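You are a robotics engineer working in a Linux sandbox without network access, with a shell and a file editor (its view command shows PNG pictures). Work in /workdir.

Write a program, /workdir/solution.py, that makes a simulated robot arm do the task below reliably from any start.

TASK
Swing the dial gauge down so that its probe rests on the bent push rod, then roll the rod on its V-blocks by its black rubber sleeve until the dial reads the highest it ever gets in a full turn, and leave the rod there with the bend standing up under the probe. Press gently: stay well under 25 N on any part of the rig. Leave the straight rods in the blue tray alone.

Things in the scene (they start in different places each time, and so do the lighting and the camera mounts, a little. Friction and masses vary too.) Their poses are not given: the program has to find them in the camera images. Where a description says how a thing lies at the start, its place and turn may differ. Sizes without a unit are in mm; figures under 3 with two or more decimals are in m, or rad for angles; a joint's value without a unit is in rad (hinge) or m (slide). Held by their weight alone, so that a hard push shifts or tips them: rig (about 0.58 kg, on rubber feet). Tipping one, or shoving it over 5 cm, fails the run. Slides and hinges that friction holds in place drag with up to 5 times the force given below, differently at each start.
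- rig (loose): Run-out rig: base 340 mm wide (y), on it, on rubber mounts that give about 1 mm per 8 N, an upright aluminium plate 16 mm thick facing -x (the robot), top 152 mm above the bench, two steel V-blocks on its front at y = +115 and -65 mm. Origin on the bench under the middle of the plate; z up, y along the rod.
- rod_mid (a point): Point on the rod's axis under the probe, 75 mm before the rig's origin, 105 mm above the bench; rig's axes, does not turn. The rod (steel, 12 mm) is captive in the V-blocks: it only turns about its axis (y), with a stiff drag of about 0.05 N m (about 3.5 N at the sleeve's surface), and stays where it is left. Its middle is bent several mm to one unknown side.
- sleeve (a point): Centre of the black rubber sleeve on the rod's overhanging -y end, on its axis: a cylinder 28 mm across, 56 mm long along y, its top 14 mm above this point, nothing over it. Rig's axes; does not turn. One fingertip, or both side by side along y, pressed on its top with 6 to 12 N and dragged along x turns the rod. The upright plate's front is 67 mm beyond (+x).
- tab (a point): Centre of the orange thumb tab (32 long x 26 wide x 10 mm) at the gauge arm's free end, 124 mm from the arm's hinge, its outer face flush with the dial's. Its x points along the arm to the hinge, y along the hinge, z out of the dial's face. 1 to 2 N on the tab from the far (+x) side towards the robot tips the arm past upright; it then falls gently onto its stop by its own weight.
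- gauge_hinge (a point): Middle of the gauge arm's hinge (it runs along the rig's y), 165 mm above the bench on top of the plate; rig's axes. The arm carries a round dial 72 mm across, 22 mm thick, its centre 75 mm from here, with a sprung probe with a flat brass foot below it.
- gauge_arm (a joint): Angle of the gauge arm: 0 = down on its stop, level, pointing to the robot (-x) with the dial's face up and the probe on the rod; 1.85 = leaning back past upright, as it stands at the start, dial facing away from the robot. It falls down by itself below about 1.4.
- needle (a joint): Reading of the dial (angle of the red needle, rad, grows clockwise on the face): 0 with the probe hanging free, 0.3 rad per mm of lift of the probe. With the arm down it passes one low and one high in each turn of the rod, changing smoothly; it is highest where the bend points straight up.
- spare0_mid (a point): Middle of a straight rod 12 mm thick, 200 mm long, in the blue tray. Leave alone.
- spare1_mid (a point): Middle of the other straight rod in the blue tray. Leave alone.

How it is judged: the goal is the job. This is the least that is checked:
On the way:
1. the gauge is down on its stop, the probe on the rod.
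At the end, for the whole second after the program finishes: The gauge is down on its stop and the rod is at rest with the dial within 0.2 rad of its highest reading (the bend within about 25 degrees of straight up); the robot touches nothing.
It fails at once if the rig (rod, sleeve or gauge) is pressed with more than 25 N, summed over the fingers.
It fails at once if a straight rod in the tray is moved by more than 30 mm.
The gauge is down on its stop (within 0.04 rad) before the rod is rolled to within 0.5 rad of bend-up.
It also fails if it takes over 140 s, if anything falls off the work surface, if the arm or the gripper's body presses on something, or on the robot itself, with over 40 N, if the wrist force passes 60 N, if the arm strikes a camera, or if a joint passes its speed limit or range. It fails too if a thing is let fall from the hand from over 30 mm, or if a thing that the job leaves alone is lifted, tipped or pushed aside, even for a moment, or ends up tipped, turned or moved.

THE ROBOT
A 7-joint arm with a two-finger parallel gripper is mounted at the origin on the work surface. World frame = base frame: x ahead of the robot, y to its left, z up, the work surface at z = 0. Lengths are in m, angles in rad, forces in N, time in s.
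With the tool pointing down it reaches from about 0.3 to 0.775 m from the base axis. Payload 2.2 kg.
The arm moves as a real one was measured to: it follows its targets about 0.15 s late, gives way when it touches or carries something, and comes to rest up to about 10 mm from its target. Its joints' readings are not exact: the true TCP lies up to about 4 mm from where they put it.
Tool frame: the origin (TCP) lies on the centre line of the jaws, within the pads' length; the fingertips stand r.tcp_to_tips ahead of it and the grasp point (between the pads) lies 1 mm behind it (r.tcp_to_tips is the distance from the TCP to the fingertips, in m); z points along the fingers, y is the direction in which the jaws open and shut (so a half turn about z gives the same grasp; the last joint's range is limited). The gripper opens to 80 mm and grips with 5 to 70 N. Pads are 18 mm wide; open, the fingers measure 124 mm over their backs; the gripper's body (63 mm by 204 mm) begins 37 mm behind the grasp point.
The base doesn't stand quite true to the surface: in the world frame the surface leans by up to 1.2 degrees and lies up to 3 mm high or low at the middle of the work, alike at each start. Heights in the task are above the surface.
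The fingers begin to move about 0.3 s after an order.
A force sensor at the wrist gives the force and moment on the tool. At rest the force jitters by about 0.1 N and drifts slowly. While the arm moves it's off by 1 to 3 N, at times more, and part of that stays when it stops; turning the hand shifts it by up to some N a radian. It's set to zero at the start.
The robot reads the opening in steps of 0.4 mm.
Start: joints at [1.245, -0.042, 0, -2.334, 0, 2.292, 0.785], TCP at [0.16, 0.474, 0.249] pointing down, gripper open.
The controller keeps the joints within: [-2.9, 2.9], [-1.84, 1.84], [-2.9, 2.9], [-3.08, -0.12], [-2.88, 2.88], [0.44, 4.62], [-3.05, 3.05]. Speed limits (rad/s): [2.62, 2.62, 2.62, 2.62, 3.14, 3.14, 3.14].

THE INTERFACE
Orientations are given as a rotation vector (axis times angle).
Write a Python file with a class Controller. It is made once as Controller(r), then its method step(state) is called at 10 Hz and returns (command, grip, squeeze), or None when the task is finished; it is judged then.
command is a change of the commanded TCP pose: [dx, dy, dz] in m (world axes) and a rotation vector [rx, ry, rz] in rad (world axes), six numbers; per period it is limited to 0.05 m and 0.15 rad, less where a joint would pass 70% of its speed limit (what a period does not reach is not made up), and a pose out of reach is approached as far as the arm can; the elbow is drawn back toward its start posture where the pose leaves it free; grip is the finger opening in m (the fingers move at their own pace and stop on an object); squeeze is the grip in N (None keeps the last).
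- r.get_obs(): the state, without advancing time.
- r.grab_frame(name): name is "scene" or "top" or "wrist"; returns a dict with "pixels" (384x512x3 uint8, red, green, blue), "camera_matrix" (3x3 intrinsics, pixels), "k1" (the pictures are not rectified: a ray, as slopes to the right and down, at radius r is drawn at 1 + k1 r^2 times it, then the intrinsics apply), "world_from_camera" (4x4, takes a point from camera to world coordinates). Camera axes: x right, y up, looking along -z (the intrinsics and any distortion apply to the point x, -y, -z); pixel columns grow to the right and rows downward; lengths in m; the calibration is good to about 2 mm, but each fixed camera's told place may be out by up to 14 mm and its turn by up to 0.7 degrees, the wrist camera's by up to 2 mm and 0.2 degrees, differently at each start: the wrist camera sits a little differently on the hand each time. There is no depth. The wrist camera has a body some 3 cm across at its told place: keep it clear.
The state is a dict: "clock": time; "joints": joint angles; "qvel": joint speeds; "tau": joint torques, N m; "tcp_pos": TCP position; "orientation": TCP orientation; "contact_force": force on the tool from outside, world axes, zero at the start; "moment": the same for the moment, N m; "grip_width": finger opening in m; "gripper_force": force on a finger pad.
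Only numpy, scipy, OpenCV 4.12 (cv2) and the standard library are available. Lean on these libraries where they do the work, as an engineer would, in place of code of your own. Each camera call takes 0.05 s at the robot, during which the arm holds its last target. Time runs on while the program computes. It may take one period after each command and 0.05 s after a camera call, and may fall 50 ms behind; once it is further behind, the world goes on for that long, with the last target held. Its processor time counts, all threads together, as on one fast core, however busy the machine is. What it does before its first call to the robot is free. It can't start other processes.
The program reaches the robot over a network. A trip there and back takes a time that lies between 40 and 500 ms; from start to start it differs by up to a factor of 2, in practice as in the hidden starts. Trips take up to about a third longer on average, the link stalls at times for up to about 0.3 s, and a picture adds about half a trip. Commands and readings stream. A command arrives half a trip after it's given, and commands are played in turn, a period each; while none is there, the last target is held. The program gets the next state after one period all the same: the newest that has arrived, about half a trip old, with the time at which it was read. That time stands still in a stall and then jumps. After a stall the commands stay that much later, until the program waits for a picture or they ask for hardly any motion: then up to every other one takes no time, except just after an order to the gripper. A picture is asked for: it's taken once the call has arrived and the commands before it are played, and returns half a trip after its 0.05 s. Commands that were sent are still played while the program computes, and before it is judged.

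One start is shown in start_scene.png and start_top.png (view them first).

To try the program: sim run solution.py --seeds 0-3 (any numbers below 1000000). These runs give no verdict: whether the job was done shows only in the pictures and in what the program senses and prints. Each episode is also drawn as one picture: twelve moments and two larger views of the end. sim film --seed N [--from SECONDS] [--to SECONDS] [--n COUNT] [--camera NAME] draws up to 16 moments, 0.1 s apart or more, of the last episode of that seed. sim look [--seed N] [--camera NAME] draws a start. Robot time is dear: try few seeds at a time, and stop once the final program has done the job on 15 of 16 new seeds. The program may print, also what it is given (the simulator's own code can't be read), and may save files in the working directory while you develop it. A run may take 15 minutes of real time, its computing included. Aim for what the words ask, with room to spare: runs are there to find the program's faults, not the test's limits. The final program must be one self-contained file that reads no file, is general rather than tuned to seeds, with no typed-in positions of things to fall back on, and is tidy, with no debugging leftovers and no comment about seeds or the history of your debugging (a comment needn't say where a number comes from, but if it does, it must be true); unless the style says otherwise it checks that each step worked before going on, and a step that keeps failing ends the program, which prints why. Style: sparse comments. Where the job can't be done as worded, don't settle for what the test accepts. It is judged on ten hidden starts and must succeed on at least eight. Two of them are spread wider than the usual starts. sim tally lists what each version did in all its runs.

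View /workdir/start_scene.png

View /workdir/start_top.png

```bash
cd /workdir; ls -la; sim --help; sim run --help; sim look --help; sim film --help; nproc; python3 -V
```

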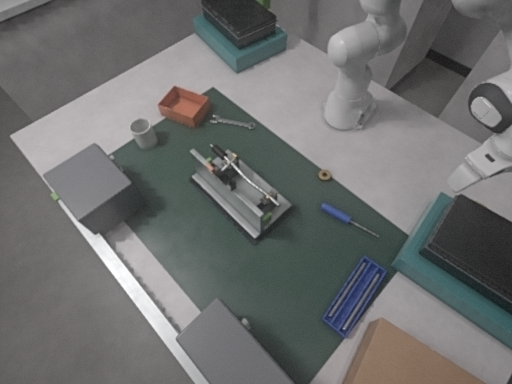

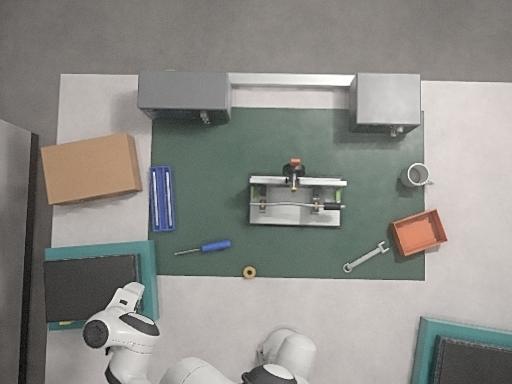

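```text
total 520
drwxr-xr-x  3 agent agent   4096 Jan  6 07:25 .
drwxr-xr-x 23 root  root    4096 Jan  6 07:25 ..
drwxr-xr-x  2 agent agent   4096 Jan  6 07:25 pics
-rw-r--r--  1 agent agent 256552 Jan  1  1970 start_scene.png
-rw-r--r--  1 agent agent 259872 Jan  1  1970 start_top.png
usage: sim [-h] {run,look,film,tally} ...

positional arguments:
  {run,look,film,tally}

options:
  -h, --help            show this help message and exit
usage: sim run [-h] [--seeds SEEDS] [--film] program

positional arguments:
  program

options:
  -h, --help     show this help message and exit
  --seeds SEEDS
  --film
usage: sim look [-h] [--seed SEED] [--camera CAMERA]

options:
  -h, --help       show this help message and exit
  --seed SEED
  --camera CAMERA
usage: sim film [-h] [--seed SEED] [--from START] [--to STOP] [--n N]
                [--camera CAMERA]

options:
  -h, --help       show this help message and exit
  --seed SEED
  --from START
  --to STOP
  --n N
  --camera CAMERA
4
Python 3.13.15
```

```bash
cd /workdir; for s in 0 1 2 3 4 5; do sim look --seed $s --camera top; done; sim look --seed 0 --camera scene; sim look --seed 0 --camera wrist; sim look --seed 0; ls pics; python3 -c "import cv2,scipy;print(cv2.__version__,scipy.__version__)"; pip list 2>/dev/null
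```

```text
picture: /workdir/pics/look_1.png
picture: /workdir/pics/look_2.png
picture: /workdir/pics/look_3.png
picture: /workdir/pics/look_4.png
picture: /workdir/pics/look_5.png
picture: /workdir/pics/look_6.png
picture: /workdir/pics/look_7.png
picture: /workdir/pics/look_8.png
picture: /workdir/pics/look_9.png
look_1.png
look_2.png
look_3.png
look_4.png
look_5.png
look_6.png
look_7.png
look_8.png
look_9.png
4.12.0 1.16.1
```

```bash
cd /workdir; python3 -c "
import cv2,numpy as np
im=[cv2.imread(f'pics/look_{i}.png') for i in range(1,10)]
print([i.shape for i in im])
cv2.imwrite('m.png',np.vstack([np.hstack(im[0:3]),np.hstack(im[3:6])]))
a=cv2.imread('start_top.png')[140:250,230:370];b=cv2.imread('start_scene.png')[135:245,170:310]
cv2.imwrite('z.png',cv2.resize(np.hstack([a,b]),None,fx=6,fy=6,interpolation=cv2.INTER_CUBIC))
"
```

View /workdir/m.png

View /workdir/z.png

View /workdir/pics/look_8.png

```text
[(384, 512, 3), (384, 512, 3), (384, 512, 3), (384, 512, 3), (384, 512, 3), (384, 512, 3), (384, 512, 3), (384, 512, 3), (384, 512, 3)]
```

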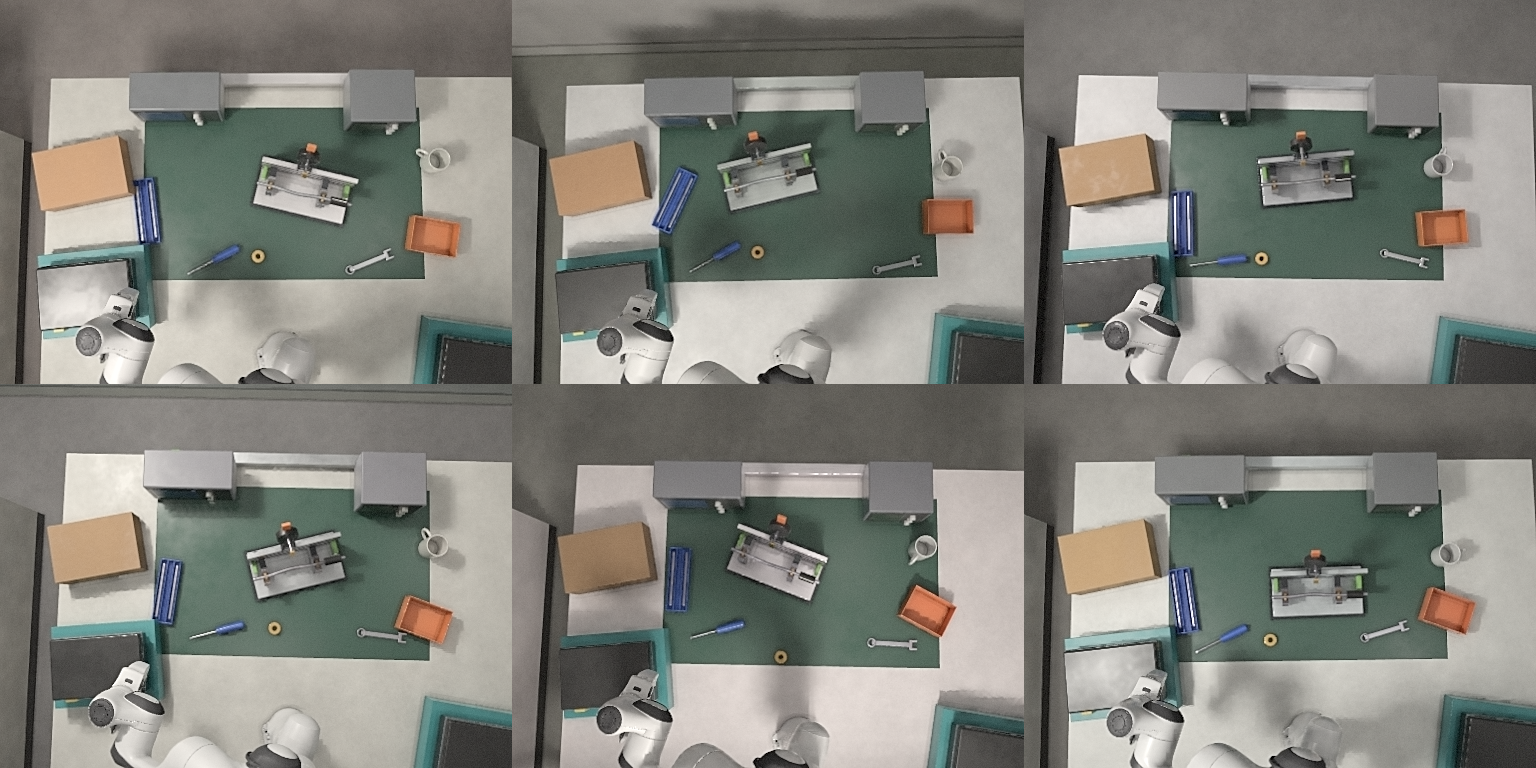

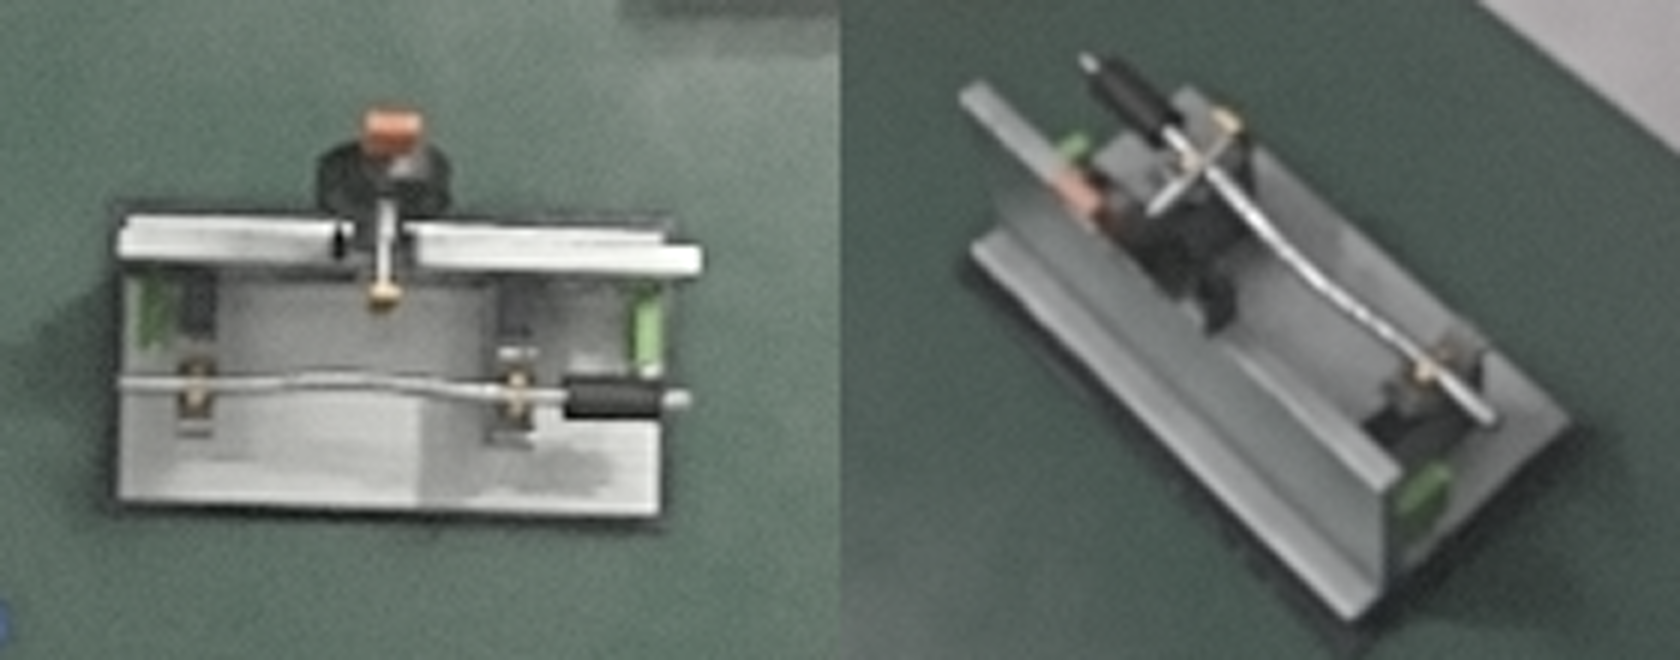

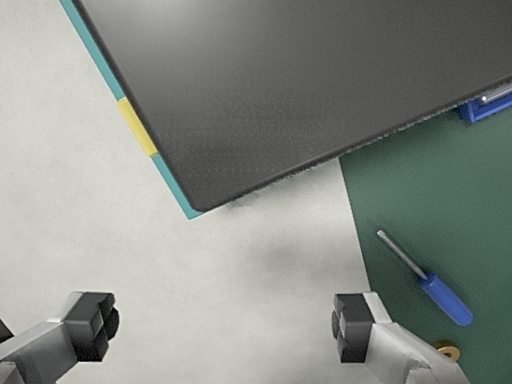

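```bash
cd /workdir; mkdir -p d; cat > p0.py <<'E'
import numpy as np,pickle,time
np.set_printoptions(precision=4,suppress=True)
class Controller:
    def __init__(s,r):
        s.r=r
    def step(s,st):
        print(st, s.r.tcp_to_tips, [a for a in dir(s.r) if a[0]!='_'])
        f={n:s.r.grab_frame(n) for n in('top','scene','wrist')}
        for n in f: print(n,{k:v for k,v in f[n].items() if k!='pixels'})
        print(s.r.get_obs()['clock'])
        pickle.dump((f,st),open('/workdir/d/p0.pkl','wb'))
E
sim run p0.py --seeds 0; ls d
```

```text
seed 0: ran (2.98 s)
  peaks (forces smoothed over 0.04 s; joint_speed as a share of its limit): {'wrist_N': 0.03, 'joint_speed': 0.0}
  printed:
    {'clock': 0.0, 'joints': array([ 1.2449, -0.0427,  0.0001, -2.3374, -0.    ,  2.2922,  0.7854]), 'qvel': array([-0.0033, -0.0014, -0.0029, -0.0001,  0.0015,  0.0049,  0.0004]), 'tau': array([ -0.0272, -27.3475,  -0.0657,  21.1884,   0.4668,   2.4359,
             0.0414]), 'tcp_pos': array([0.1596, 0.4725, 0.2483]), 'orientation': array([ 2.5511,  1.8309, -0.0032]), 'contact_force': array([0., 0., 0.]), 'moment': array([-0.0016, -0.001 , -0.0024]), 'gripper_force': 0.0, 'grip_width': 0.080514} 0.008 ['Unreachable', 'get_obs', 'grab_frame', 'tcp_to_tips']
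    top {'camera_matrix': array([[452.5521,   0.    , 264.9576],
           [  0.    , 452.5521, 195.854 ],
           [  0.    ,   0.    ,   1.    ]]), 'k1': -0.02090634358287126, 'world_from_camera': array([[-0.013 ,  0.9963, -0.0847,  0.4157],
           [-0.9998, -0.0142, -0.0139,  0.0423],
           [-0.015 ,  0.0845,  0.9963,  1.6143],
           [ 0.    ,  0.    ,  0.    ,  1.    ]])}
    scene {'camera_matrix': array([[312.8781,   0.    , 257.8916],
           [  0.    , 312.8781, 187.0783],
           [  0.    ,   0.    ,   1.    ]]), 'k1': 0.013362532507916742, 'world_from_camera': array([[-0.7335, -0.5915,  0.3349,  0.8179],
           [ 0.6794, -0.6533,  0.3342,  0.3783],
           [ 0.0211,  0.4727,  0.881 ,  0.9675],
           [ 0.    ,  0.    ,  0.    ,  1.    ]])}
    wrist {'camera_matrix': array([[315.2986,   0.    , 257.6066],
           [  0.    , 315.2986, 192.5434],
           [  0.    ,   0.    ,   1.    ]]), 'k1': -0.06907325231070081, 'world_from_camera': array([[ 0.9475,  0.297 ,  0.1188,  0.1981],
           [-0.3199,  0.8801,  0.3509,  0.5443],
           [-0.0003, -0.3705,  0.9288,  0.3324],
           [ 0.    ,  0.    ,  0.    ,  1.    ]])}
    1.4833
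1 run
p0.pkl
```

```bash
cd /workdir; cat > base.py <<'E'
import numpy as np,pickle,cv2,time
from scipy.spatial.transform import Rotation as Rot
np.set_printoptions(precision=4,suppress=True,linewidth=200)
def rays(f,px):
    px=np.asarray(px,float).reshape(-1,1,2)
    n=cv2.undistortPoints(px,f['camera_matrix'],np.array([f['k1'],0,0,0.])).reshape(-1,2)
    T=f['world_from_camera']
    return T[:3,3],np.c_[n[:,0],-n[:,1],-np.ones(len(n))]@T[:3,:3].T
def at_z(f,px,z):
    o,d=rays(f,px);return o+d*((z-o[2])/d[:,2:])
def project(f,P):
    T=f['world_from_camera'];K=f['camera_matrix']
    c=(np.asarray(P,float).reshape(-1,3)-T[:3,3])@T[:3,:3]
    n=np.c_[c[:,0],-c[:,1]]/-c[:,2:]
    n=n*(1+f['k1']*(n**2).sum(1,keepdims=True))
    return n*[K[0,0],K[1,1]]+K[:2,2]
def down(yaw,pitch=0): return Rot.from_euler('z',yaw)*Rot.from_euler('y',pitch)*Rot.from_euler('x',np.pi)
class Base:
    def __init__(s,r):
        s.r=r;s.g=None;s.grip=0.08;s.log=[];s.fr=[]
    def step(s,st):
        s.st=st
        if s.g is None:
            s.p=st['tcp_pos'].copy();s.R=Rot.from_rotvec(st['orientation']);s.g=s.run();s.id=int(time.time()*10)%10**8
        try:c=next(s.g)
        except StopIteration:
            pickle.dump((s.fr,s.log),open(f'/workdir/d/{s.name}.pkl','wb'));return None
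        s.log.append(dict(st,p=s.p.copy()))
        return c,s.grip,20
    def to(s,p,R=None):
        R=s.R if R is None else R
        c=np.r_[p-s.p,(R*s.R.inv()).as_rotvec()];s.p=np.array(p,float);s.R=R;return c
    def wait(s,n):
        for _ in range(n):yield np.zeros(6)
    def move(s,p,R=None,v=0.25):
        R=s.R if R is None else R
        p0,R0=s.p.copy(),s.R;w=(R*R0.inv()).as_rotvec();p=np.array(p,float)
        n=max(3,int(np.ceil(15*max(np.linalg.norm(p-p0)/v,np.linalg.norm(w)/0.9))))
        for i in range(1,n+1):
            a=(1-np.cos(np.pi*i/n))/2
            yield s.to(p0+a*(p-p0),Rot.from_rotvec(a*w)*R0)
    def grab(s,n):
        f=s.r.grab_frame(n);f=dict(f,name=n,st=s.r.get_obs(),p=s.p.copy());s.fr.append(f);return f
E
python3 - <<'E'
import cv2,numpy as np
for i in range(1,7):
    im=cv2.imread(f'/workdir/pics/look_{i}.png');h=cv2.cvtColor(im,cv2.COLOR_BGR2HSV)
    m=(((h[...,0]<15)|(h[...,0]>175))&(h[...,1]>90)&(h[...,2]>90)).astype('u1')
    n,l,st,c=cv2.connectedComponentsWithStats(m)
    print(i,[(st[k,4],c[k].round().tolist(),np.median(h[l==k],0).tolist()) for k in range(1,n) if st[k,4]>8])
E
cat > e1.py <<'E'
class Controller(Base):
    name='e1'
    def run(s):
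        f=s.grab('top');s.grab('scene')
        h=cv2.cvtColor(f['pixels'],cv2.COLOR_RGB2HSV)
        m=((h[...,0]<13)&(h[...,1]>90)&(h[...,2]>90)).astype('u1')
        n,l,st,c=cv2.connectedComponentsWithStats(m)
        k=min((k for k in range(1,n) if 25<st[k,4]<150),key=lambda k:np.hypot(*(c[k]-[280,150])))
        t=at_z(f,c[k],0.29)[0];print(t)
        s.grip=0
        yield from s.move(s.p+[0.03,-0.03,0.13])
        for d,z,yaw in[((-0.06,0),0.45,0),((-0.09,-0.1),0.38,0),((-0.09,0.1),0.38,0),((-0.17,-0.0),0.38,0),((-0.15,-0.15),0.25,-0.2),((-0.15,-0.15),0.18,-0.2)]:
            yield from s.move([t[0]+d[0],t[1]+d[1],z],down(yaw))
            yield from s.wait(6)
            s.grab('wrist');print(s.st['clock'],s.p,s.st['tcp_pos']-s.p,s.st['contact_force'])
E
cat base.py e1.py > x.py; sim run x.py --seeds 0
python3 - <<'E'
import pickle,cv2,numpy as np
fr,log=pickle.load(open('/workdir/d/e1.pkl','rb'))
im=[f['pixels'][...,::-1] for f in fr[2:]]
cv2.imwrite('/workdir/m.png',np.vstack([np.hstack(im[0:3]),np.hstack(im[3:6])]))
E
```

View /workdir/m.png

```text
1 [(np.int32(82), [122.0, 148.0], [14.0, 113.0, 108.0]), (np.int32(4415), [79.0, 172.0], [14.0, 96.0, 212.0]), (np.int32(66), [311.0, 148.0], [11.0, 114.0, 201.5]), (np.int32(11), [129.0, 191.0], [14.0, 110.0, 105.0]), (np.int32(1812), [432.0, 236.0], [10.0, 144.0, 176.0])]
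2 [(np.int32(65), [241.0, 136.0], [11.0, 115.0, 183.0]), (np.int32(4467), [84.0, 178.0], [14.0, 99.0, 184.0]), (np.int32(9), [128.0, 156.0], [14.0, 99.0, 93.0]), (np.int32(43), [133.0, 189.0], [14.0, 107.0, 97.0]), (np.int32(1652), [436.0, 216.0], [9.0, 151.0, 154.0])]
3 [(np.int32(48), [277.0, 136.0], [11.0, 120.0, 135.0]), (np.int32(1701), [417.0, 228.0], [10.0, 149.0, 168.0])]
4 [(np.int32(43), [286.0, 143.0], [11.0, 129.0, 129.0]), (np.int32(1770), [423.0, 235.0], [10.0, 145.0, 181.0])]
5 [(np.int32(75), [269.0, 135.0], [10.0, 115.0, 188.0]), (np.int32(1049), [107.0, 171.0], [14.0, 97.0, 150.0]), (np.int32(28), [132.0, 146.0], [14.0, 96.0, 103.0]), (np.int32(32), [84.0, 149.0], [14.0, 96.0, 150.0]), (np.int32(49), [56.0, 159.0], [14.0, 96.0, 149.0]), (np.int32(38), [134.0, 159.0], [14.0, 100.5, 98.0]), (np.int32(21), [76.0, 161.0], [14.0, 95.0, 151.0]), (np.int32(12), [59.0, 167.0], [14.0, 95.0, 151.0]), (np.int32(63), [65.0, 177.0], [14.0, 96.0, 149.0]), (np.int32(23), [57.0, 173.0], [14.0, 96.0, 149.0]), (np.int32(9), [136.0, 173.0], [14.0, 98.0, 96.0]), (np.int32(16), [110.0, 178.0], [14.0, 97.0, 147.0]), (np.int32(29), [138.0, 184.0], [14.0, 96.0, 99.0]), (np.int32(30), [74.0, 187.0], [14.0, 97.0, 142.0]), (np.int32(56), [128.0, 189.0], [14.0, 96.0, 141.0]), (np.int32(20), [56.0, 191.0], [14.0, 95.0, 149.5]), (np.int32(14), [80.0, 196.0], [14.0, 97.5, 135.5]), (np.int32(10), [127.0, 196.0], [14.0, 97.0, 105.5]), (np.int32(1709), [415.0, 227.0], [9.0, 147.0, 189.0]), (np.int32(12), [63.0, 204.0], [14.0, 94.5, 148.5])]
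6 [(np.int32(57), [291.0, 170.0], [9.0, 116.0, 172.0]), (np.int32(1740), [422.0, 226.0], [8.0, 146.0, 169.0])]
seed 0: ran (19.23 s, 0.06 s of it while the program computed)
  peaks (forces smoothed over 0.04 s; joint_speed as a share of its limit): {'wrist_N': 1.65, 'joint_speed': 0.19}
  printed:
    [ 0.6668 -0.0767  0.29  ]
    6.5583 [ 0.6068 -0.0767  0.45  ] [-0.002  -0.0005 -0.0021] [ 1.5159 -2.468  -0.1773]
    8.5833 [ 0.5768 -0.1767  0.38  ] [-0.0027 -0.0008 -0.0017] [ 1.7433 -2.0241 -0.4136]
    10.95 [0.5768 0.0233 0.38  ] [ 0.0007  0.0032 -0.002 ] [ 2.0085 -2.2766 -0.1004]
    12.9917 [ 0.4968 -0.0767  0.38  ] [-0.0001  0.0023 -0.0004] [ 1.6377 -2.3257  0.3386]
    15.3833 [ 0.5168 -0.2267  0.25  ] [-0.0064  0.0021 -0.001 ] [ 1.9816 -2.8083 -0.309 ]
    17.1 [ 0.5168 -0.2267  0.18  ] [-0.0043  0.0019 -0.004 ] [ 2.0449 -1.9406  0.5631]
seed 0 drawn, picture: /workdir/pics/film_2_0.png
1 run
```

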